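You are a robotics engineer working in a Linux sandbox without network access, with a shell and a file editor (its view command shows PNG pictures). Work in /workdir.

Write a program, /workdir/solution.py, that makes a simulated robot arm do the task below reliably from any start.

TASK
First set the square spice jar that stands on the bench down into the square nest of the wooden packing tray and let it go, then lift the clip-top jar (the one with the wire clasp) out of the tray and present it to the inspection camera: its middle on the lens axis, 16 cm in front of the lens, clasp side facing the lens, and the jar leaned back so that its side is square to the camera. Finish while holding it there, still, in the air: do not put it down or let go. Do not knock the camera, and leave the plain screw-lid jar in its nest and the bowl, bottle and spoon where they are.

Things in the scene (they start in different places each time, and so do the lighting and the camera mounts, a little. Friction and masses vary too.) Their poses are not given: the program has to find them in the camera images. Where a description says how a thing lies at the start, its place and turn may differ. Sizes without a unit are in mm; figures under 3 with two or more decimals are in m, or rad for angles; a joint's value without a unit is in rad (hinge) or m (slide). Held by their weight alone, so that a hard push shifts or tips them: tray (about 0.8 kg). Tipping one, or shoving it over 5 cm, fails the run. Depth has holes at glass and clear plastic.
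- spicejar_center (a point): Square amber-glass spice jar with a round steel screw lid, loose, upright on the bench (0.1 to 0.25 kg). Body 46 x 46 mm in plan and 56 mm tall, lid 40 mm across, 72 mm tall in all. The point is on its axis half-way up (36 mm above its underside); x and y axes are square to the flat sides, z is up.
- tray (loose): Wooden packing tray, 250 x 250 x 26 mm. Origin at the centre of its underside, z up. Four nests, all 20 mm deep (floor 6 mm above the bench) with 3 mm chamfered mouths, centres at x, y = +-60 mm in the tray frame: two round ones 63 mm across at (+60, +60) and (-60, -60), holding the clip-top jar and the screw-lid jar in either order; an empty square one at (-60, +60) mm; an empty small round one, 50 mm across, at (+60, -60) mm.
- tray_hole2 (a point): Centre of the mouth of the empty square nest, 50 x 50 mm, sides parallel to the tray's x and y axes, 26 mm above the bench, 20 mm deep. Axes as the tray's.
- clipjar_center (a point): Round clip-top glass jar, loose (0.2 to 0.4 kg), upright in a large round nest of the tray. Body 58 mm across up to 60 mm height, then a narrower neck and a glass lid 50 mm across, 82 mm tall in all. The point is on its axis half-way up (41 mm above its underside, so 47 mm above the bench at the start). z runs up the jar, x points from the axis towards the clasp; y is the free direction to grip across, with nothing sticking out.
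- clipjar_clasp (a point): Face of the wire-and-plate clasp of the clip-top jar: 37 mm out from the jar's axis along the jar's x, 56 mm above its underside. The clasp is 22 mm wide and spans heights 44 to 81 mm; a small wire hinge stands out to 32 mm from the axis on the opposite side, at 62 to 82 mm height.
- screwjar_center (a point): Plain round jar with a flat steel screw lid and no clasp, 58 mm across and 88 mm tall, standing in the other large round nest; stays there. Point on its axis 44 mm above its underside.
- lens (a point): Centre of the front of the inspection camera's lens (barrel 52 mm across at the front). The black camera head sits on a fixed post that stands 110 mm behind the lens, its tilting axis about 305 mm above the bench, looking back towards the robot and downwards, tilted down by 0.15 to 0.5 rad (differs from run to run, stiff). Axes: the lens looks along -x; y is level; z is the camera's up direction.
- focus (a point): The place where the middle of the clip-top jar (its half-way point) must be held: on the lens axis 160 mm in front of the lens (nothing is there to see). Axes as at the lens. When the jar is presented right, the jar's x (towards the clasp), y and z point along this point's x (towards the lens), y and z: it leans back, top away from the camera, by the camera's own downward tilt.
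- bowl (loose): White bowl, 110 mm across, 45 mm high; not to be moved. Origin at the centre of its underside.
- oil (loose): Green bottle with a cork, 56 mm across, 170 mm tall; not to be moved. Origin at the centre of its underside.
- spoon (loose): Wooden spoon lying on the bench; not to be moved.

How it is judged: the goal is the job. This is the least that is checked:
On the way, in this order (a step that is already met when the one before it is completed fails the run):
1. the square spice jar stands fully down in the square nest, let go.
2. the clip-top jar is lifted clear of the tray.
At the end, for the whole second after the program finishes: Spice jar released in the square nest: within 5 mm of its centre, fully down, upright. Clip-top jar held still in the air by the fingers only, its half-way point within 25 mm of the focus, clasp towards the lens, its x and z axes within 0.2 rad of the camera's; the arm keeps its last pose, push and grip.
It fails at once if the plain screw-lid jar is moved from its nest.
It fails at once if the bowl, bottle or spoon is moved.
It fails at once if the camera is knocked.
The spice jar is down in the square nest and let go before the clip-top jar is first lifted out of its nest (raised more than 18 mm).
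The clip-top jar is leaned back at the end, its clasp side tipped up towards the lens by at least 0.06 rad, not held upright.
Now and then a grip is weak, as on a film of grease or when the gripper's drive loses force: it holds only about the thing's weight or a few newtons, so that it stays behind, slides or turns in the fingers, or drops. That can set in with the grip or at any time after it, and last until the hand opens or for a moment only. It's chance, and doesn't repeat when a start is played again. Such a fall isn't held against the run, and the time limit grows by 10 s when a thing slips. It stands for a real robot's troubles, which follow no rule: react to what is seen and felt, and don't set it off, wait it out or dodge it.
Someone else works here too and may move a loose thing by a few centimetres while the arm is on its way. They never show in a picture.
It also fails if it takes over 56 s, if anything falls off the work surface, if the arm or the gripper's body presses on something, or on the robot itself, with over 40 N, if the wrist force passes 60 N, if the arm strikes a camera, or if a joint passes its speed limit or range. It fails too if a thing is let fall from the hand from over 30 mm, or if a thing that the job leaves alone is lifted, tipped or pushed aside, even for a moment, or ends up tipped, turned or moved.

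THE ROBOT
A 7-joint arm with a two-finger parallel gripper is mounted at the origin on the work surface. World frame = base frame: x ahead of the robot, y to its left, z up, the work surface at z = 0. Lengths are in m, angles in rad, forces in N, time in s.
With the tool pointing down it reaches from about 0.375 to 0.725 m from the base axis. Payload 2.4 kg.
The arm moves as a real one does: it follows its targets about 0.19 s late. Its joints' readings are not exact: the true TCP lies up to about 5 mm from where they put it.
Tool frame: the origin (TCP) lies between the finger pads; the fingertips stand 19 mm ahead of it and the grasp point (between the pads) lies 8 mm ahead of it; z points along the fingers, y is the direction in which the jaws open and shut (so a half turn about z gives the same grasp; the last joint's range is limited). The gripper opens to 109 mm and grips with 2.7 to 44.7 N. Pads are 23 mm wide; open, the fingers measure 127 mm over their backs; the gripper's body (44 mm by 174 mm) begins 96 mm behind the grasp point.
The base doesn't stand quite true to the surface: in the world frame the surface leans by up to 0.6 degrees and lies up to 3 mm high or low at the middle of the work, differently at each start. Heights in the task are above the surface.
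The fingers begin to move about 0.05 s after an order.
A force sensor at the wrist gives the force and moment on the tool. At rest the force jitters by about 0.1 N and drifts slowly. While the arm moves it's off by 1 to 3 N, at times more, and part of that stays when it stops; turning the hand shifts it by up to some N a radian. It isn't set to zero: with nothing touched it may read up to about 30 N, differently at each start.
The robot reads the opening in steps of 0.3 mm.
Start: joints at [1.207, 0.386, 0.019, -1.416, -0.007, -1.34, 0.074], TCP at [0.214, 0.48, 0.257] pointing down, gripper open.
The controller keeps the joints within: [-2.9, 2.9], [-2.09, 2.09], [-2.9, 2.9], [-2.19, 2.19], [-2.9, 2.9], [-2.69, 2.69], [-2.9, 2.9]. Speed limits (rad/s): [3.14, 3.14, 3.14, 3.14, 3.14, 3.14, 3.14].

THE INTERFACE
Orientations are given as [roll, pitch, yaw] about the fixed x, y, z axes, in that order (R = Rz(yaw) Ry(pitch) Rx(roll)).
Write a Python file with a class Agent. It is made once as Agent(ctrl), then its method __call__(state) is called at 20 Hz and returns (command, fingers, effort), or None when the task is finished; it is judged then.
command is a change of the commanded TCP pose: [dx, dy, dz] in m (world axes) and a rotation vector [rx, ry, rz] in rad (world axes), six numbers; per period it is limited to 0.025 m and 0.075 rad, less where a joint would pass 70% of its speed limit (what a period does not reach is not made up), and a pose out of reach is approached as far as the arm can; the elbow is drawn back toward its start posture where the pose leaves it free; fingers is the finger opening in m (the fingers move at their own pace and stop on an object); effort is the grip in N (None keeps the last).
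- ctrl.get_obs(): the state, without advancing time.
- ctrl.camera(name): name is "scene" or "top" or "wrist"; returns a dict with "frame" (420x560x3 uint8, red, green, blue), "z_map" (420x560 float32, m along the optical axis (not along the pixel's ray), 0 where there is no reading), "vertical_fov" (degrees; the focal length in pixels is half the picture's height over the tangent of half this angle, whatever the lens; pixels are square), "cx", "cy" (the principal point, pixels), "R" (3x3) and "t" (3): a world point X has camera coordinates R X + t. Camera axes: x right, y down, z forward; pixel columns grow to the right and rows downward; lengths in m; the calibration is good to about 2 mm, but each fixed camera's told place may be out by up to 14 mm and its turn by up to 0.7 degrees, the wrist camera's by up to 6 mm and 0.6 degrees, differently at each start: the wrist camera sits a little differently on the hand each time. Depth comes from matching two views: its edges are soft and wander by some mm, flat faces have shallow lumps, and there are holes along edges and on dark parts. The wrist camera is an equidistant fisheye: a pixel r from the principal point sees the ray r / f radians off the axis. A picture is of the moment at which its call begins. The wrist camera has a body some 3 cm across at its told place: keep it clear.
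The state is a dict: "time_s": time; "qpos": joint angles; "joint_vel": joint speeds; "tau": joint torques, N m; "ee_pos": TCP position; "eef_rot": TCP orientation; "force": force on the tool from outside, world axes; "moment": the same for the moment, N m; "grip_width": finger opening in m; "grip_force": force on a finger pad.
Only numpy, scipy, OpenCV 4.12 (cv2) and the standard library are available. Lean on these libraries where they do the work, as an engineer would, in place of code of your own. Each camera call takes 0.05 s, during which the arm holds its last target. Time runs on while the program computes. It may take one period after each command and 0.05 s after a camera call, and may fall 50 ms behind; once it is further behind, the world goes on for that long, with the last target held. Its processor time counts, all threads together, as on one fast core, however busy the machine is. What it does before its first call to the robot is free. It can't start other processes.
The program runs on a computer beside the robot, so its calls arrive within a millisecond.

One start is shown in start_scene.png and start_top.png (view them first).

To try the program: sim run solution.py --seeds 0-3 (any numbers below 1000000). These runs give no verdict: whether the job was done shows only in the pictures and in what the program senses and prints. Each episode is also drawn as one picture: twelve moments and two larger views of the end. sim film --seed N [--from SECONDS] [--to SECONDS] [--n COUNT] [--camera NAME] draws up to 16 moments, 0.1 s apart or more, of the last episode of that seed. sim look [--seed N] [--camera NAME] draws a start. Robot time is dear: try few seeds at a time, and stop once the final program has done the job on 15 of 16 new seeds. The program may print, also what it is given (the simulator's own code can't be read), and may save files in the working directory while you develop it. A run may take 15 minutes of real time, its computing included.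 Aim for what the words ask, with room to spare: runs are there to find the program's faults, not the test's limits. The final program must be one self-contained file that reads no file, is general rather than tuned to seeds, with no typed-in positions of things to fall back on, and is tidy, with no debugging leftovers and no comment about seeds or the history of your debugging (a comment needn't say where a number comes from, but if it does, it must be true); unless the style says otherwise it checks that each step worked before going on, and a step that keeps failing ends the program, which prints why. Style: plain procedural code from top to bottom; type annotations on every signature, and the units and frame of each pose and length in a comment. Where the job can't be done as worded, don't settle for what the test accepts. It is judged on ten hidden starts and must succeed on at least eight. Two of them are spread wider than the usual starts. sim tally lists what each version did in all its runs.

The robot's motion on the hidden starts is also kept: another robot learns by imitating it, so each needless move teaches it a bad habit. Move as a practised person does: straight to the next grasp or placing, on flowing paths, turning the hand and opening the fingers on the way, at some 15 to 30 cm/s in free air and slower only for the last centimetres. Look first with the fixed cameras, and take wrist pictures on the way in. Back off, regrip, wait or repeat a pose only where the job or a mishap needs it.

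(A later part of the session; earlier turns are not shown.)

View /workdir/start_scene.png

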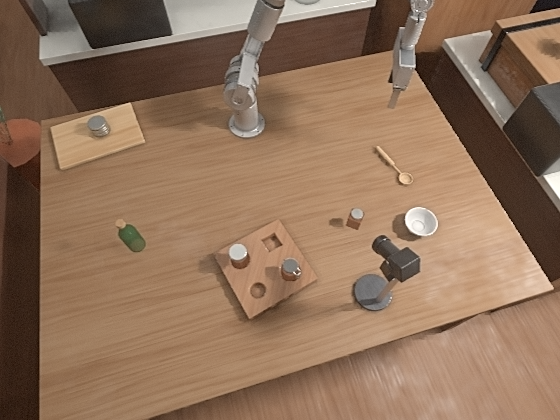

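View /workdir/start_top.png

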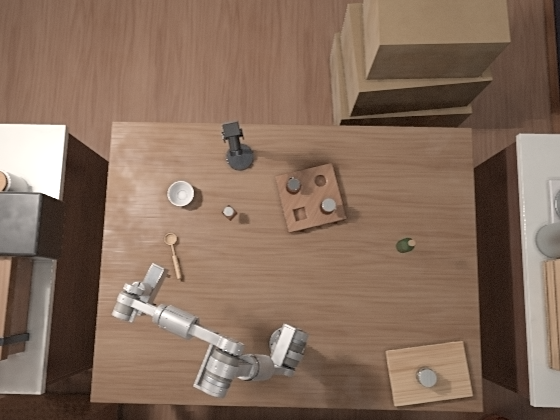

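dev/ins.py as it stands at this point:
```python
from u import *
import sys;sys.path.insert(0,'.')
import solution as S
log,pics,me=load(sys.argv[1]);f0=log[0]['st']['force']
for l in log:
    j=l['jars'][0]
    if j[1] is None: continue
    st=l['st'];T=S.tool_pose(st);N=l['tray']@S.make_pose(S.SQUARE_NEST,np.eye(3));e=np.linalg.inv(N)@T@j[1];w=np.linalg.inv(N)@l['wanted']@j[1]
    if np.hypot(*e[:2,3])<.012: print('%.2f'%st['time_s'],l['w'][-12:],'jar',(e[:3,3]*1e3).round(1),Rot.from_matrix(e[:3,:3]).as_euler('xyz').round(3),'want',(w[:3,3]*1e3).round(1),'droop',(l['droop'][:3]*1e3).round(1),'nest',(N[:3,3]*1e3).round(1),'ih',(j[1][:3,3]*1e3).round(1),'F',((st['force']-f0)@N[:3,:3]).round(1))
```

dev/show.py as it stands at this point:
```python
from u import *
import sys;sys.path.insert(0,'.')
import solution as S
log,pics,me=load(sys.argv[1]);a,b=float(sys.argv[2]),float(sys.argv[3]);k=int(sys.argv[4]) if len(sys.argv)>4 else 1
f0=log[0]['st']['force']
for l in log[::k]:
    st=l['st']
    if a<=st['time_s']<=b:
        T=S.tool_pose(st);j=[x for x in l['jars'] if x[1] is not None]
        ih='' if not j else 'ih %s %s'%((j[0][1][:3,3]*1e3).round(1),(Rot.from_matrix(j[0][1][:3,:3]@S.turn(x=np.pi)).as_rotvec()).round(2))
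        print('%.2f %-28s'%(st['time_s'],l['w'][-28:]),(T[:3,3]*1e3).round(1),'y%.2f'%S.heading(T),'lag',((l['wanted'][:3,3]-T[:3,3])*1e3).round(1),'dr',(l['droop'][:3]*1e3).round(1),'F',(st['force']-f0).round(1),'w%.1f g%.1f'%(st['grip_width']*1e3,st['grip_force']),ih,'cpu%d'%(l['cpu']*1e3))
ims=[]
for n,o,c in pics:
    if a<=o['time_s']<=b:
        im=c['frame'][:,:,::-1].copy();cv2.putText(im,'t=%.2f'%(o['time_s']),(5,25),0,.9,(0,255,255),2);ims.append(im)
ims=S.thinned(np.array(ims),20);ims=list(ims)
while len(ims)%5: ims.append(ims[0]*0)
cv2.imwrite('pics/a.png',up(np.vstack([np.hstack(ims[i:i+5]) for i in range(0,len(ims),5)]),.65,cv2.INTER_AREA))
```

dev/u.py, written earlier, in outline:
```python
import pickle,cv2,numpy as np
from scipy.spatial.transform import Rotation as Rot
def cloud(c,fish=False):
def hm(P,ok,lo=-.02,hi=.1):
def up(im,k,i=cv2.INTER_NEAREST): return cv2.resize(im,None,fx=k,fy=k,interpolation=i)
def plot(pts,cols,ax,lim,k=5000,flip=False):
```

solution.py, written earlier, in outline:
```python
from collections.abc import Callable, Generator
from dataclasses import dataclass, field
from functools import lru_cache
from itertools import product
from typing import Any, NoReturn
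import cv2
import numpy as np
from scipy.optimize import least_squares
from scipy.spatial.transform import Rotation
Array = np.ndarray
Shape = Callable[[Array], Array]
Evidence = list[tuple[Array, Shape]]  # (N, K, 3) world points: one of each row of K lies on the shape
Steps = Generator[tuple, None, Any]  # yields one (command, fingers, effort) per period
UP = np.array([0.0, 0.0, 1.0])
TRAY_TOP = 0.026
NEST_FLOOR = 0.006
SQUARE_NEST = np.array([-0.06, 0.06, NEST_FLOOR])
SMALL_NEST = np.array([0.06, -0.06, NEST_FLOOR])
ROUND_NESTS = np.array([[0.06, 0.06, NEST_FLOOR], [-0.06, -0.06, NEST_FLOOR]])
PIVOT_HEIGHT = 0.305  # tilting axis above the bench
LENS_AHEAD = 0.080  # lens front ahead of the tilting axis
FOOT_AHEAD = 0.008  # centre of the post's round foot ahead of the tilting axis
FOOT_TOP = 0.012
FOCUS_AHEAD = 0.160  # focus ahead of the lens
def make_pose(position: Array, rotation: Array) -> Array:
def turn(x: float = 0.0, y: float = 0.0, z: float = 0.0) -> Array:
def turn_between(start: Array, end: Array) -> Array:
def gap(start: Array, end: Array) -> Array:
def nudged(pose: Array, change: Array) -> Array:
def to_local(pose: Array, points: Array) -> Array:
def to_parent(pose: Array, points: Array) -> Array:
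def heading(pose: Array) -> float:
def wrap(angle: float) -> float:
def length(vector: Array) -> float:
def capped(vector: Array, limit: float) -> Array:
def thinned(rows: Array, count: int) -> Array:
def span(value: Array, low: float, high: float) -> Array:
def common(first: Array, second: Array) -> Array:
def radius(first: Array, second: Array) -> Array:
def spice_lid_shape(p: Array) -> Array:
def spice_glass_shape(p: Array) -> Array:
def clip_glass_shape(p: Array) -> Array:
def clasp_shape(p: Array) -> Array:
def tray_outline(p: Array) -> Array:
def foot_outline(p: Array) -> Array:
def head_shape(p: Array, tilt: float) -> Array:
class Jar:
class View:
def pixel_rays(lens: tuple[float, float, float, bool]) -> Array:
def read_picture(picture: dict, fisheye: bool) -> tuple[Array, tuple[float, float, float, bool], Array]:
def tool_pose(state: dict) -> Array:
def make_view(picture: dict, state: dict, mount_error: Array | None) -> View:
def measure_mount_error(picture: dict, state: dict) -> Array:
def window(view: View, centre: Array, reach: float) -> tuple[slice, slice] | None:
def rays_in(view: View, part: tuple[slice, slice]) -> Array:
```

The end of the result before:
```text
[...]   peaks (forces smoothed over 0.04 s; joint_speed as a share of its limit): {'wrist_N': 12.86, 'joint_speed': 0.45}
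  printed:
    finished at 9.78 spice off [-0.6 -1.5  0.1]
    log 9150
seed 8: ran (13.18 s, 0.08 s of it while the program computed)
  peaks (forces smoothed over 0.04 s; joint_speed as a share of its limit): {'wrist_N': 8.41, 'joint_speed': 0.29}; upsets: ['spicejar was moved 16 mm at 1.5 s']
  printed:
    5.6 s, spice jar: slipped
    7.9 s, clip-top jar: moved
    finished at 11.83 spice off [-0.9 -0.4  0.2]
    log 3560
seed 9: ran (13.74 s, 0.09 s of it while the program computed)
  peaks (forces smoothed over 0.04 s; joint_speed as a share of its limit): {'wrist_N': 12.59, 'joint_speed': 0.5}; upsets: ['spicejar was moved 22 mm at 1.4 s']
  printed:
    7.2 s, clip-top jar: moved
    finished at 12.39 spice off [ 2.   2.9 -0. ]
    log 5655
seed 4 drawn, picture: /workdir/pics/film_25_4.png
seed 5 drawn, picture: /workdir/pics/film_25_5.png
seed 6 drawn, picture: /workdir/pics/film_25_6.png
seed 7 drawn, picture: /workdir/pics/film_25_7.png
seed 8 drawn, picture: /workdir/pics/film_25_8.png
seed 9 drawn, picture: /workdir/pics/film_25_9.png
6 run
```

```bash
cd /workdir; for t in 3644 6913; do python3 dev/ins.py $t | head -16| cut -c1-190; echo; done; python3 dev/ins.py 5655 | cut -c1-190; python3 dev/show.py 3560 5.2 8.4 | cut -c1-190
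cat > dev/cl.py <<'E'
from u import *
import sys;sys.path.insert(0,'.')
import solution as S
for tag in sys.argv[1:]:
    log,pics,me=load(tag);last=None;o=[]
    for l in log:
        p,ih,t=l['jars'][1]
        if t!=last and ih is None: o.append('%.1f:%.2f'%(t,S.heading(p)));last=t
    print(tag,' '.join(o))
E
python3 dev/cl.py 3644 6913 7791 9150 3560 5655 4109
```

View /workdir/pics/a.png

```text
5.39 _down/follow jar [-3.6  1.7 42.9] [-0.003  0.004  0.018] want [-0.  -0.1 28.8] droop [-2.6  3.8 -1.7] nest [ 601.3 -165.9   12.5] ih [ 0.2  0.1 45.2] F [-0.4 -0.3 -2.2]
5.44 _down/follow jar [-2.4  0.6 39.6] [-0.001  0.004  0.012] want [-0.  -0.1 26.4] droop [-2.5  3.7 -1.7] nest [ 601.3 -165.9   12.5] ih [ 0.2  0.1 45.2] F [-0.6  0.4 -2.2]
5.49 _down/follow jar [-1.3  0.7 36.5] [0.    0.004 0.009] want [-0.  -0.1 23.9] droop [-2.5  3.7 -1.7] nest [ 601.3 -165.9   12.5] ih [ 0.2  0.1 45.2] F [ 0.5  0.6 -2.8]
5.54 _down/follow jar [ 0.3  1.5 33.9] [0.002 0.002 0.007] want [-0.  -0.  21.4] droop [-2.5  3.7 -1.7] nest [ 601.3 -165.9   12.5] ih [ 0.2  0.1 45.2] F [ 0.   0.8 -2.9]
5.59 _down/follow jar [ 1.2  2.1 31.1] [ 0.002 -0.     0.006] want [-0.  -0.  18.9] droop [-2.5  3.7 -1.7] nest [ 601.3 -165.9   12.5] ih [ 0.2  0.1 45.2] F [ 0.8  1.7 -1.9]
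5.64 _down/follow jar [ 1.   2.4 28.2] [0.002 0.001 0.005] want [-0.  -0.  16.4] droop [-2.5  3.7 -1.7] nest [ 601.3 -165.9   12.5] ih [ 0.2  0.1 45.2] F [ 0.2  1.8 -1.9]
5.69 _down/follow jar [ 0.8  2.5 25.2] [0.002 0.001 0.005] want [-0.  -0.  13.9] droop [-2.5  3.7 -1.7] nest [ 601.3 -165.9   12.5] ih [ 0.2  0.1 45.2] F [ 0.7  0.8 -1.7]
5.74 _down/follow jar [ 0.6  2.6 22.4] [0.002 0.001 0.005] want [-0.  -0.  11.4] droop [-2.5  3.7 -1.7] nest [ 601.3 -165.9   12.5] ih [ 0.2  0.1 45.2] F [ 1.1  0.6 -1.5]
5.79 _down/follow jar [ 0.4  2.5 19.7] [0.002 0.002 0.005] want [-0.  -0.   8.9] droop [-2.5  3.7 -1.7] nest [ 601.3 -165.9   12.5] ih [ 0.2  0.1 45.2] F [-0.1  0.9  4.3]
5.84 n/stop_short jar [ 0.5  2.5 19.5] [0.002 0.002 0.006] want [ 0.5  2.5 23.5] droop [-2.5  3.7 -1.7] nest [ 601.3 -165.9   12.5] ih [ 0.2  0.1 45.2] F [-2.   1.5 16.3]
5.89 n/stop_short jar [ 0.9  2.5 19.3] [0.    0.    0.011] want [ 0.5  2.5 23.5] droop [-2.5  3.7 -1.7] nest [ 601.3 -165.9   12.5] ih [ 0.2  0.1 45.2] F [-4.1  0.9 25.2]
5.94 n/stop_short jar [ 1.4  2.5 19.3] [-0.001 -0.001  0.012] want [ 0.5  2.5 23.5] droop [-2.5  3.7 -1.7] nest [ 601.3 -165.9   12.5] ih [ 0.2  0.1 45.2] F [-3.1  0.4 25.6]
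5.99 _down/follow jar [ 1.5  2.9 19.7] [-0.     0.002 -0.004] want [ 0.3  2.8 27.2] droop [-2.5  3.7 -1.7] nest [ 601.2 -165.8   12.5] ih [-0.1 -0.2 45. ] F [-0.7 -0.1 14.7]
6.09 _down/follow jar [ 1.4  2.9 19.9] [ 0.003  0.003 -0.006] want [ 0.3  2.8 31.5] droop [-2.7  3.7 -1.7] nest [ 601.2 -165.8   12.5] ih [-0.1 -0.2 45. ] F [1.  0.7 5.7]
6.14 _down/follow jar [ 0.7  3.5 20. ] [ 0.003  0.006 -0.008] want [ 0.3  2.2 36.9] droop [-2.8  3.6 -1.3] nest [ 601.2 -165.8   12.5] ih [-0.1 -0.2 45. ] F [1.  0.6 1.7]
6.19 _down/follow jar [-0.9  4.3 20.3] [ 0.004  0.01  -0.008] want [ 0.2  1.6 40.8] droop [-2.8  3.5 -1.1] nest [ 601.2 -165.8   12.5] ih [-0.1 -0.2 45. ] F [-0.1  1.  -2.2]

5.15 _down/follow jar [-3.2  3.2 45.7] [-0.007 -0.002  0.035] want [-0.1 -0.2 30.1] droop [-2.6  3.  -0.9] nest [ 516.5 -133.8    6.9] ih [ 0.6 -0.1 44.9] F [ 1.9  0.1 -0.9]
5.20 _down/follow jar [-2.4  0.6 42.7] [-0.007 -0.001  0.02 ] want [-0.  -0.1 27.6] droop [-2.5  3.  -1. ] nest [ 516.5 -133.8    6.9] ih [ 0.6 -0.1 44.9] F [ 0.9 -0.4 -1.1]
5.25 _down/follow jar [-1.5 -0.8 39.4] [-0.006 -0.001  0.012] want [-0.  -0.1 25. ] droop [-2.4  3.1 -1.1] nest [ 516.5 -133.8    6.9] ih [ 0.6 -0.1 44.9] F [ 0.5 -0.3 -1.3]
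5.30 _down/follow jar [-0.3 -0.8 36.4] [-0.005 -0.001  0.007] want [-0.  -0.1 22.5] droop [-2.4  3.1 -1.1] nest [ 516.5 -133.8    6.9] ih [ 0.6 -0.1 44.9] F [ 1.2 -0.8 -2.7]
5.35 _down/follow jar [ 1.2 -0.4 33.4] [-0.004 -0.003  0.005] want [-0. -0. 20.] droop [-2.4  3.1 -1.1] nest [ 516.5 -133.8    6.9] ih [ 0.6 -0.1 44.9] F [ 1.5  0.3 -2.1]
5.40 _down/follow jar [ 1.5  0.4 30.3] [-0.002 -0.002  0.003] want [-0.  -0.  17.5] droop [-2.4  3.1 -1.1] nest [ 516.5 -133.8    6.9] ih [ 0.6 -0.1 44.9] F [ 0.9  0.  -2.3]
5.45 _down/follow jar [ 1.3  1.1 27.2] [-0.001 -0.001  0.003] want [-0. -0. 15.] droop [-2.4  3.1 -1.1] nest [ 516.5 -133.8    6.9] ih [ 0.6 -0.1 44.9] F [ 0.8 -0.2 -2.9]
5.50 _down/follow jar [ 1.2  1.9 24.3] [-0.001  0.     0.004] want [-0.  -0.  12.5] droop [-2.4  3.1 -1.1] nest [ 516.5 -133.8    6.9] ih [ 0.6 -0.1 44.9] F [ 0.7 -0.2 -1.6]
5.55 _down/follow jar [ 1.1  2.8 21.5] [-0.     0.001  0.005] want [-0. -0. 10.] droop [-2.4  3.1 -1.1] nest [ 516.5 -133.8    6.9] ih [ 0.6 -0.1 44.9] F [ 1.5 -0.3 -2.3]
5.60 n/stop_short jar [ 1.   3.3 20.1] [-0.     0.002  0.007] want [ 1.   3.3 24.1] droop [-2.4  3.1 -1.1] nest [ 516.5 -133.8    6.9] ih [ 0.6 -0.1 44.9] F [ 0.8 -0.6 13.1]
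5.65 n/stop_short jar [ 1.2  3.2 19.8] [0.001 0.001 0.01 ] want [ 1.   3.3 24.1] droop [-2.4  3.1 -1.1] nest [ 516.5 -133.8    6.9] ih [ 0.6 -0.1 44.9] F [-3.7  1.1 27.8]
5.70 n/stop_short jar [ 1.2  3.1 19.6] [0.001 0.002 0.01 ] want [ 1.   3.3 24.1] droop [-2.4  3.1 -1.1] nest [ 516.5 -133.8    6.9] ih [ 0.6 -0.1 44.9] F [-3.9  1.  28.5]
5.75 _down/follow jar [ 1.8  2.5 20. ] [0.004 0.002 0.013] want [ 1.7  2.6 27.7] droop [-2.4  3.1 -1.1] nest [ 516.1 -132.9    6.9] ih [ 0.7 -0.1 44.8] F [-1.2 -0.4 15.1]
5.85 _down/follow jar [ 1.8  2.6 20.5] [0.003 0.003 0.013] want [ 1.6  2.4 32.1] droop [-2.5  3.  -1.1] nest [ 516.1 -132.9    6.9] ih [ 0.7 -0.1 44.8] F [ 0.8 -1.8  4.9]
5.90 _down/follow jar [ 1.5  2.7 20.6] [0.004 0.005 0.011] want [ 1.2  2.2 37.4] droop [-2.5  2.9 -0.8] nest [ 516.1 -132.9    6.9] ih [ 0.7 -0.1 44.8] F [ 1.6 -0.7 -0.2]
5.95 _down/follow jar [-0.4  3.  21.2] [0.005 0.01  0.011] want [ 0.8  1.6 41.2] droop [-2.4  2.9 -0.6] nest [ 516.1 -132.9    6.9] ih [ 0.7 -0.1 44.8] F [ 0.2 -0.3 -2.1]

5.54 _down/follow jar [ 1.1 11.3 46.3] [-0.006 -0.001 -0.   ] want [ 0.4 -0.2 29.2] droop [-2.3  1.7 -1.9] nest [ 399.  -261.4    9.9] ih [-0.2 -0.2 45.8] F [-0.6 -1.1 -0.9]
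5.64 _down/follow jar [-0.5  3.2 39.9] [-0.005 -0.001 -0.007] want [ 0.3 -0.1 26.8] droop [-2.2  1.7 -1.9] nest [ 399.  -261.4    9.9] ih [-0.2 -0.2 45.8] F [-0.7 -0.8 -2.3]
5.69 _down/follow jar [-0.2  1.8 37.3] [-0.005 -0.001 -0.008] want [ 0.2 -0.1 24.4] droop [-2.2  1.7 -1.9] nest [ 399.  -261.4    9.9] ih [-0.2 -0.2 45.8] F [-1.  -1.5 -2. ]
5.74 _down/follow jar [ 0.4  0.8 34.5] [-0.004 -0.001 -0.007] want [ 0.1 -0.1 21.9] droop [-2.2  1.7 -1.9] nest [ 399.  -261.4    9.9] ih [-0.2 -0.2 45.8] F [-0.2 -1.1 -1.6]
5.79 _down/follow jar [ 1.3  0.2 31.9] [-0.004 -0.002 -0.005] want [ 0.1 -0.  19.4] droop [-2.2  1.7 -1.9] nest [ 399.  -261.4    9.9] ih [-0.2 -0.2 45.8] F [-0.3 -0.4 -2.1]
5.84 _down/follow jar [ 2.4 -0.6 29.3] [-0.004 -0.003 -0.003] want [ 0. -0. 17.] droop [-2.2  1.7 -1.9] nest [ 399.  -261.4    9.9] ih [-0.2 -0.2 45.8] F [-0.1 -0.5 -2.4]
5.89 _down/follow jar [ 2.6 -0.3 26.5] [-0.003 -0.003 -0.002] want [ 0.  -0.  14.5] droop [-2.2  1.7 -1.9] nest [ 399.  -261.4    9.9] ih [-0.2 -0.2 45.8] F [-0.2 -0.8 -2.4]
5.94 _down/follow jar [ 2.4  0.1 23.7] [-0.001 -0.002 -0.001] want [ 0. -0. 12.] droop [-2.2  1.7 -1.9] nest [ 399.  -261.4    9.9] ih [-0.2 -0.2 45.8] F [-0.6  0.  -1.9]
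5.99 _down/follow jar [ 2.1  0.3 20.9] [-0.001 -0.002  0.001] want [ 0.  -0.   9.5] droop [-2.2  1.7 -1.9] nest [ 399.  -261.4    9.9] ih [-0.2 -0.2 45.8] F [ 0.2  0.4 -1.7]
6.04 _down/follow jar [ 1.8  0.4 18.4] [ 0.    -0.001  0.002] want [ 0. -0.  7.] droop [-2.2  1.7 -1.9] nest [ 399.  -261.4    9.9] ih [-0.2 -0.2 45.8] F [-0.  -0.4 -2.1]
6.09 _down/follow jar [ 1.6  0.8 15.7] [ 0.001 -0.     0.003] want [ 0.  -0.   4.5] droop [-2.2  1.7 -1.9] nest [ 399.  -261.4    9.9] ih [-0.2 -0.2 45.8] F [ 0.4 -0.2 -1.6]
6.14 _down/follow jar [ 1.4  0.9 13. ] [0.001 0.    0.003] want [ 0.  -0.   2.5] droop [-2.2  1.7 -1.9] nest [ 399.  -261.4    9.9] ih [-0.2 -0.2 45.8] F [-0.  -0.3 -2.2]
6.19 _down/follow jar [ 1.4  0.9 10.5] [0.001 0.    0.003] want [ 0.  -0.   1.3] droop [-2.2  1.7 -1.9] nest [ 399.  -261.4    9.9] ih [-0.2 -0.2 45.8] F [-0.3  0.4 -2.3]
6.24 _down/follow jar [1.4 0.9 7.9] [0.001 0.    0.003] want [ 0. -0.  0.] droop [-2.2  1.7 -1.9] nest [ 399.  -261.4    9.9] ih [-0.2 -0.2 45.8] F [-0.6 -0.4 -2. ]
6.29 _down/follow jar [1.4 0.8 5.6] [0.001 0.    0.003] want [ 0. -0. -0.] droop [-2.2  1.7 -1.9] nest [ 399.  -261.4    9.9] ih [-0.2 -0.2 45.8] F [-0.8 -0.1 -2.1]
6.34 jar/set_down jar [1.3 0.8 3.7] [0.001 0.001 0.003] want [ 0. -0. -0.] droop [-2.2  1.7 -1.9] nest [ 399.  -261.4    9.9] ih [-0.2 -0.2 45.8] F [-1.  -0.1 -2.4]
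6.39 jar/set_down jar [1.2 0.8 2.1] [0.001 0.001 0.003] want [ 0. -0. -0.] droop [-2.2  1.7 -1.9] nest [ 399.  -261.4    9.9] ih [-0.2 -0.2 45.8] F [-1.   0.  -2.6]
5.23 ck_spice_jar/set_down/follow [510.7 -17.8 113.5] y0.14 lag [  3.6 -72.3  -7. ] dr [-3.   3.1 -1.5] F [-0.2  3.1 -1.6] w45.9 g29.9 ih [-0.1 -0.4 45.4] [ 0.01  0.   -0.01] cpu25
5.33 ck_spice_jar/set_down/follow [510.8 -44.9 112.9] y0.15 lag [  3.9 -55.5  -8.9] dr [-2.9  3.1 -1.6] F [-2.   1.3 -2.1] w45.9 g29.9 ih [-0.1 -0.4 45.4] [ 0.01  0.   -0.01] cpu1
5.38 ck_spice_jar/set_down/follow [510.6 -57.7 112.4] y0.15 lag [  4.4 -51.  -11.2] dr [-2.7  3.2 -1.7] F [-1.5 -2.2 -2. ] w45.9 g29.9 ih [-0.1 -0.4 45.4] [ 0.01  0.   -0.01] cpu1
5.43 ck_spice_jar/set_down/follow [510.8 -68.1 111. ] y0.16 lag [  4.3 -46.6 -13.1] dr [-2.6  3.2 -1.8] F [-0.7 -1.1 -1.5] w45.9 g29.9 ih [-0.1 -0.4 45.4] [ 0.01  0.   -0.01] cpu1
5.48 ck_spice_jar/set_down/follow [511.6 -78.9 109.1] y0.17 lag [  3.5 -40.5 -18.3] dr [-2.5  3.2 -1.8] F [-0.8 -0.2 -1.2] w45.9 g29.9 ih [ 0.3 -0.  45.4] [ 0.    0.01 -0.02] cpu24
5.58 ck_spice_jar/set_down/follow [ 512.9 -100.6  104.2] y0.18 lag [  2.3 -19.  -16. ] dr [-2.4  3.2 -1.9] F [-0.7 -0.  -1.6] w45.9 g29.9 ih [ 0.3 -0.  45.4] [ 0.    0.01 -0.02] cpu1
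5.63 _spice_jar/rescue/stop_short [ 512.3 -110.4  102.2] y0.18 lag [0. 0. 0.] dr [-2.3  3.3 -2. ] F [-0.7 -1.4  0.7] w45.9 g14.5 ih [ 0.3 -0.  45.4] [ 0.    0.01 -0.02] cpu1
5.68 _spice_jar/rescue/stop_short [ 511.8 -115.1   99. ] y0.18 lag [0.5 4.7 3.2] dr [-2.3  3.3 -2. ] F [-0.8 -1.  -1.3] w45.9 g10.0 ih [ 0.3 -0.  45.4] [ 0.    0.01 -0.02] cpu0
5.73 _spice_jar/rescue/stop_short [ 512.5 -115.4   96.1] y0.18 lag [-0.2  5.   6.1] dr [-2.3  3.3 -2. ] F [-0.7  0.8 -5.5] w45.9 g30.0 ih [ 0.3 -0.  45.4] [ 0.    0.01 -0.02] cpu0
5.78 e_jar/rescue/set_down/follow [ 513.4 -114.7   96.7] y0.18 lag [-0.9  3.8  5.9] dr [-2.3  3.3 -2. ] F [ 0.   0.2 -1.6] w45.9 g30.0 ih [-1.9  0.1 51.8] [ 0.   -0.03 -0.01] cpu26
5.88 e_jar/rescue/set_down/follow [ 513.8 -111.4   99. ] y0.18 lag [-0.5 -1.4  5.3] dr [-2.4  3.1 -2. ] F [-0.8  0.9 -1.2] w45.9 g30.0 ih [-1.9  0.1 51.8] [ 0.   -0.03 -0.01] cpu1
5.93 e_jar/rescue/set_down/follow [ 513.5 -109.7  100. ] y0.18 lag [ 1. -6.  5.] dr [-2.5  2.9 -1.9] F [-0.1  0.5 -0.8] w45.9 g30.0 ih [-1.9  0.1 51.8] [ 0.   -0.03 -0.01] cpu1
5.98 e_jar/rescue/set_down/follow [ 513.4 -108.   100.8] y0.18 lag [ 2.  -9.6  2.4] dr [-2.6  2.5 -1.7] F [-0.1  0.1 -1.8] w45.9 g30.0 ih [-1.9  0.1 51.8] [ 0.   -0.03 -0.01] cpu1
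6.03 e_jar/rescue/set_down/follow [ 513.7 -107.5  101.7] y0.19 lag [  2.2 -11.1  -5.4] dr [-2.8  2.1 -1.6] F [-0.2  0.9 -1.6] w45.9 g30.0 ih [-2.1 -0.2 51.6] [ 0.01 -0.03 -0.01] cpu32
6.13 e_jar/rescue/set_down/follow [ 514.7 -111.7  103. ] y0.19 lag [ 1.4 -7.1 -9.2] dr [-2.9  1.9 -1.6] F [ 0.1  0.6 -1.2] w45.9 g30.0 ih [-2.1 -0.2 51.6] [ 0.01 -0.03 -0.01] cpu1
6.18 e_jar/rescue/set_down/follow [ 515.2 -114.   102.6] y0.19 lag [  1.   -4.8 -11.4] dr [-2.9  1.8 -1.5] F [-0.3  1.3 -0.8] w45.9 g30.0 ih [-2.1 -0.2 51.6] [ 0.01 -0.03 -0.01] cpu1
6.23 e_jar/rescue/set_down/follow [ 515.4 -116.4  101.2] y0.18 lag [  0.8  -2.5 -12.5] dr [-2.9  1.8 -1.5] F [-0.3  1.7 -1.1] w45.9 g30.0 ih [-2.1 -0.2 51.6] [ 0.01 -0.03 -0.01] cpu1
6.28 e_jar/rescue/set_down/follow [ 515.5 -118.9   99.6] y0.18 lag [  0.6   0.1 -15.9] dr [-2.9  2.  -1.5] F [-0.7  1.  -1.2] w45.9 g30.0 ih [-2.3 -0.2 51.7] [ 0.   -0.04  0.  ] cpu25
6.38 e_jar/rescue/set_down/follow [ 515.7 -120.    94.9] y0.18 lag [  0.2   1.1 -13.6] dr [-2.9  2.  -1.5] F [-0.1  1.4 -1.5] w45.9 g30.0 ih [-2.3 -0.2 51.7] [ 0.   -0.04  0.  ] cpu1
6.43 e_jar/rescue/set_down/follow [ 515.9 -119.8   92.5] y0.18 lag [ -0.    1.  -13.8] dr [-2.9  2.  -1.5] F [-0.3  0.6 -0.7] w45.9 g30.0 ih [-2.3 -0.2 51.7] [ 0.   -0.04  0.  ] cpu0
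6.48 e_jar/rescue/set_down/follow [ 516.1 -119.6   89.7] y0.19 lag [ -0.2   0.8 -13.5] dr [-2.9  2.  -1.5] F [ 0.1  0.1 -0.7] w45.9 g30.0 ih [-2.3 -0.2 51.7] [ 0.   -0.04  0.  ] cpu0
6.53 e_jar/rescue/set_down/follow [ 516.  -119.4   86.7] y0.19 lag [ -0.2   0.6 -13. ] dr [-2.9  2.  -1.5] F [-0.9  0.3 -1.6] w45.9 g30.0 ih [-2.3 -0.2 51.7] [ 0.   -0.04  0.  ] cpu1
6.58 e_jar/rescue/set_down/follow [ 515.9 -119.3   83.7] y0.19 lag [ -0.1   0.5 -12.5] dr [-2.9  2.  -1.5] F [ 0.1  1.2 -1.6] w45.9 g30.0 ih [-2.3 -0.2 51.7] [ 0.   -0.04  0.  ] cpu1
6.63 e_jar/rescue/set_down/follow [ 515.8 -119.1   80.9] y0.19 lag [ -0.    0.3 -12.2] dr [-2.9  2.  -1.5] F [-0.4  1.4 -1.2] w45.9 g30.0 ih [-2.3 -0.2 51.7] [ 0.   -0.04  0.  ] cpu1
6.68 e_jar/rescue/set_down/follow [ 515.8 -119.1   78.2] y0.20 lag [ -0.    0.2 -12. ] dr [-2.9  2.  -1.5] F [-0.3  1.2 -2.3] w45.9 g30.0 ih [-2.3 -0.2 51.7] [ 0.   -0.04  0.  ] cpu0
6.73 e_jar/rescue/set_down/follow [ 515.8 -119.    75.5] y0.20 lag [  0.    0.2 -11.8] dr [-2.9  2.  -1.5] F [ 0.1  0.7 -1.3] w45.9 g30.0 ih [-2.3 -0.2 51.7] [ 0.   -0.04  0.  ] cpu0
6.78 e_jar/rescue/set_down/follow [ 515.8 -118.9   73. ] y0.20 lag [  0.    0.1 -10.8] dr [-2.9  2.  -1.5] F [-0.5  1.  -0.8] w45.9 g30.0 ih [-2.3 -0.2 51.7] [ 0.   -0.04  0.  ] cpu1
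6.83 e_jar/rescue/set_down/follow [ 515.8 -118.8   70.4] y0.20 lag [ 0.   0.  -9.5] dr [-2.9  2.  -1.5] F [-0.4  0.6 -1.5] w45.9 g30.0 ih [-2.3 -0.2 51.7] [ 0.   -0.04  0.  ] cpu0
6.88 e_jar/rescue/set_down/follow [ 515.8 -118.8   67.9] y0.20 lag [ 0.  -0.  -7.9] dr [-2.9  2.  -1.5] F [-0.5  0.7 -1.2] w45.9 g30.0 ih [-2.3 -0.2 51.7] [ 0.   -0.04  0.  ] cpu0
6.93 ck_spice_jar/rescue/set_down [ 515.7 -118.8   65.7] y0.20 lag [ 0.1 -0.  -5.7] dr [-2.9  2.  -1.5] F [ 0.1  1.3 -1.2] w45.9 g30.0 ih [-2.3 -0.2 51.7] [ 0.   -0.04  0.  ] cpu0
6.98 ck_spice_jar/rescue/set_down [ 515.7 -118.7   63.8] y0.20 lag [ 0.1 -0.1 -3.8] dr [-2.9  2.  -1.5] F [-0.3  0.8 -1.5] w45.9 g30.0 ih [-2.3 -0.2 51.7] [ 0.   -0.04  0.  ] cpu0
7.03 ck_spice_jar/rescue/set_down [ 515.6 -118.7   62.4] y0.20 lag [ 0.2 -0.1 -2.4] dr [-2.9  2.  -1.5] F [-0.2  1.7 -1.4] w45.9 g30.0 ih [-2.3 -0.2 51.7] [ 0.   -0.04  0.  ] cpu0
7.08 ck_spice_jar/rescue/set_down [ 515.7 -118.6   61.4] y0.20 lag [ 0.1 -0.2 -1.4] dr [-2.9  2.  -1.5] F [-0.2  1.2 -1.8] w45.9 g30.0 ih [-2.3 -0.2 51.7] [ 0.   -0.04  0.  ] cpu0
7.13 e_jar/rescue/set_down/let_go [ 515.7 -118.6   60.9] y0.20 lag [ 0.1 -0.2  0. ] dr [-2.9  2.  -1.5] F [-0.3  1.2 -1.1] w45.9 g30.0  cpu21
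7.23 e_jar/rescue/set_down/let_go [ 515.9 -118.7   60.7] y0.20 lag [-0.1 -0.1  0.2] dr [-2.9  2.  -1.5] F [-0.6  0.8  1.3] w45.9 g30.0  cpu0
7.28 e_jar/rescue/set_down/let_go [ 516.1 -118.8   60.6] y0.20 lag [-0.3 -0.   0.3] dr [-2.9  2.  -1.5] F [ 0.   0.8 -0.7] w49.0 g0.0  cpu0
7.33 take/follow                  [ 516.1 -118.8   60.5] y0.20 lag [-0.3  0.   2.6] dr [-2.9  2.  -1.5] F [ 0.1  0.6 -0.6] w55.1 g0.0  cpu9
7.38 take/follow                  [ 516.1 -118.9   60.5] y0.20 lag [-0.6  0.   8.4] dr [-2.9  2.  -1.5] F [-0.   0.3 -0.2] w61.7 g0.0  cpu30
7.48 take/follow                  [ 515.4 -118.8   60.4] y0.20 lag [-0.1 -0.1 14.5] dr [-2.9  2.  -1.4] F [-0.2  1.2  0.3] w76.2 g0.0  cpu1
7.53 take/follow                  [ 514.6 -118.6   60.6] y0.20 lag [ 0.4 -0.3 22.1] dr [-2.7  2.  -1.1] F [0.  0.8 0.4] w83.1 g0.0  cpu1
7.58 take/follow                  [ 513.3 -118.4   62.3] y0.20 lag [ 1.3 -0.5 29.4] dr [-2.4  1.9 -0.9] F [-0.4  1.1 -0.3] w86.2 g0.0  cpu1
7.63 take/follow                  [ 513.  -118.5   66.2] y0.20 lag [ 1.  -0.5 39.5] dr [-2.3  1.9 -0.8] F [-0.6  1.5 -1.8] w87.5 g0.0  cpu31
7.73 take/follow                  [ 514.1 -118.8   78.7] y0.20 lag [ 0.  -0.2 30.2] dr [-2.2  1.9 -0.8] F [-0.   1.2  0.7] w88.0 g0.0  cpu1
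7.78 take/follow                  [ 514.4 -118.9   84.9] y0.20 lag [ 0.3 -0.  26.6] dr [-2.2  1.9 -0.8] F [0.6 1.9 0. ] w88.0 g0.0  cpu1
7.83 take/follow                  [ 514.4 -118.8   92. ] y0.20 lag [ 1.   0.1 21.9] dr [-2.2  1.9 -0.9] F [-0.9  1.   1.1] w88.0 g0.0  cpu1
7.88 take/follow                  [ 514.8 -119.    98.5] y0.19 lag [ 1.3  0.4 15.7] dr [-2.2  1.9 -0.9] F [0.1 1.  0. ] w88.0 g0.0  cpu38
7.98 take/follow                  [ 515.3 -119.7  107.8] y0.15 lag [3.2 1.6 7.5] dr [-2.3  2.1 -0.8] F [0.2 1.4 1. ] w88.0 g0.0  cpu1
8.03 take/follow                  [ 515.5 -119.6  110.4] y0.13 lag [6.8 2.2 6.6] dr [-2.4  2.2 -0.7] F [-0.6  1.3  0.1] w88.0 g0.0  cpu1
8.08 take/follow                  [ 515.9 -119.4  112.2] y0.12 lag [12.   3.1  7.2] dr [-2.4  2.2 -0.6] F [-0.6  0.6  0.3] w88.0 g0.0  cpu0
8.13 take/follow                  [ 516.9 -119.1  114. ] y0.10 lag [26.9  6.  11.7] dr [-2.4  2.3 -0.6] F [-1.3  1.1 -0.7] w88.0 g0.0  cpu27
8.23 take/follow                  [ 522.6 -118.   118.9] y0.08 lag [31.5  6.9 10.7] dr [-2.5  2.3 -0.7] F [-0.8  0.8  0.6] w88.0 g0.0  cpu1
8.28 take/follow                  [ 525.7 -117.1  120.7] y0.08 lag [40.   8.3 12.6] dr [-2.5  2.3 -0.9] F [-1.4  1.4 -0.6] w88.0 g0.0  cpu1
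8.33 take/follow                  [ 531.9 -116.5  123.3] y0.07 lag [45.6 10.1 13.2] dr [-2.6  2.3 -1. ] F [0.1 0.6 0.7] w88.0 g0.0  cpu1
8.38 take/follow                  [ 540.4 -115.1  126.7] y0.07 lag [61.  13.5 14. ] dr [-2.7  2.4 -1.2] F [-1.2  0.9 -0.8] w88.0 g0.0  cpu28
3644 -inf:-0.65 4.8:1.74 5.0:-0.86 5.3:-0.85 6.0:-0.83 6.2:-0.83 6.5:-0.83 7.6:-0.85 7.8:-0.85 8.1:-0.84 8.3:-0.85 8.6:-0.84 8.8:-0.88 9.1:-0.92 9.3:-0.92
6913 -inf:-1.05 4.3:2.18 5.0:-0.94 5.8:-1.15 6.0:-1.17 6.2:-1.14 7.3:1.85 7.5:2.40 7.8:1.84 8.1:-1.15 8.3:-1.02 8.6:-1.02 8.8:-1.02 9.1:-1.03 9.3:-1.06 9.6:-1.06 9.8:-1.06 10.1:-1.06
7791 -inf:-0.26 4.4:-0.38 5.9:3.01 6.8:2.47 7.1:2.47 7.3:3.00 7.6:2.56 7.8:-0.42 8.1:-0.41 8.3:-0.41 8.6:-0.43 8.8:-0.41 9.1:-0.42 9.3:-0.41
9150 -inf:0.14 1.0:0.49 3.7:0.55 4.0:0.53 4.2:0.48 5.2:0.48 5.5:0.48 5.7:0.49 6.0:0.45 6.2:0.47 6.5:0.45 6.7:0.42 7.0:0.43 7.2:0.47
3560 -inf:-0.16 4.7:0.05 5.0:0.03 5.2:0.01 5.5:-0.05 5.8:-2.90 6.0:-0.12 6.3:-0.13 7.1:-2.88 7.4:-2.90 7.6:-2.90 7.9:-0.11 8.1:-0.02 8.4:-0.02 8.6:-0.12 8.9:-0.09 9.1:-0.13 9.4:-0.12
5655 -inf:0.79 4.5:1.12 4.8:1.10 5.0:1.11 5.3:1.03 5.5:1.04 6.4:-1.88 6.7:-1.84 6.9:-2.42 7.2:1.08 7.4:1.01 7.7:1.07 7.9:1.00 8.2:1.06 8.4:1.05 8.7:1.03 8.9:1.03
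4109 -inf:0.26 4.4:0.22 4.6:0.22 4.9:0.24 5.7:0.24 5.9:0.23 6.2:0.24 6.4:0.23 6.7:0.20 6.9:0.13 7.2:0.14 7.4:0.17
```

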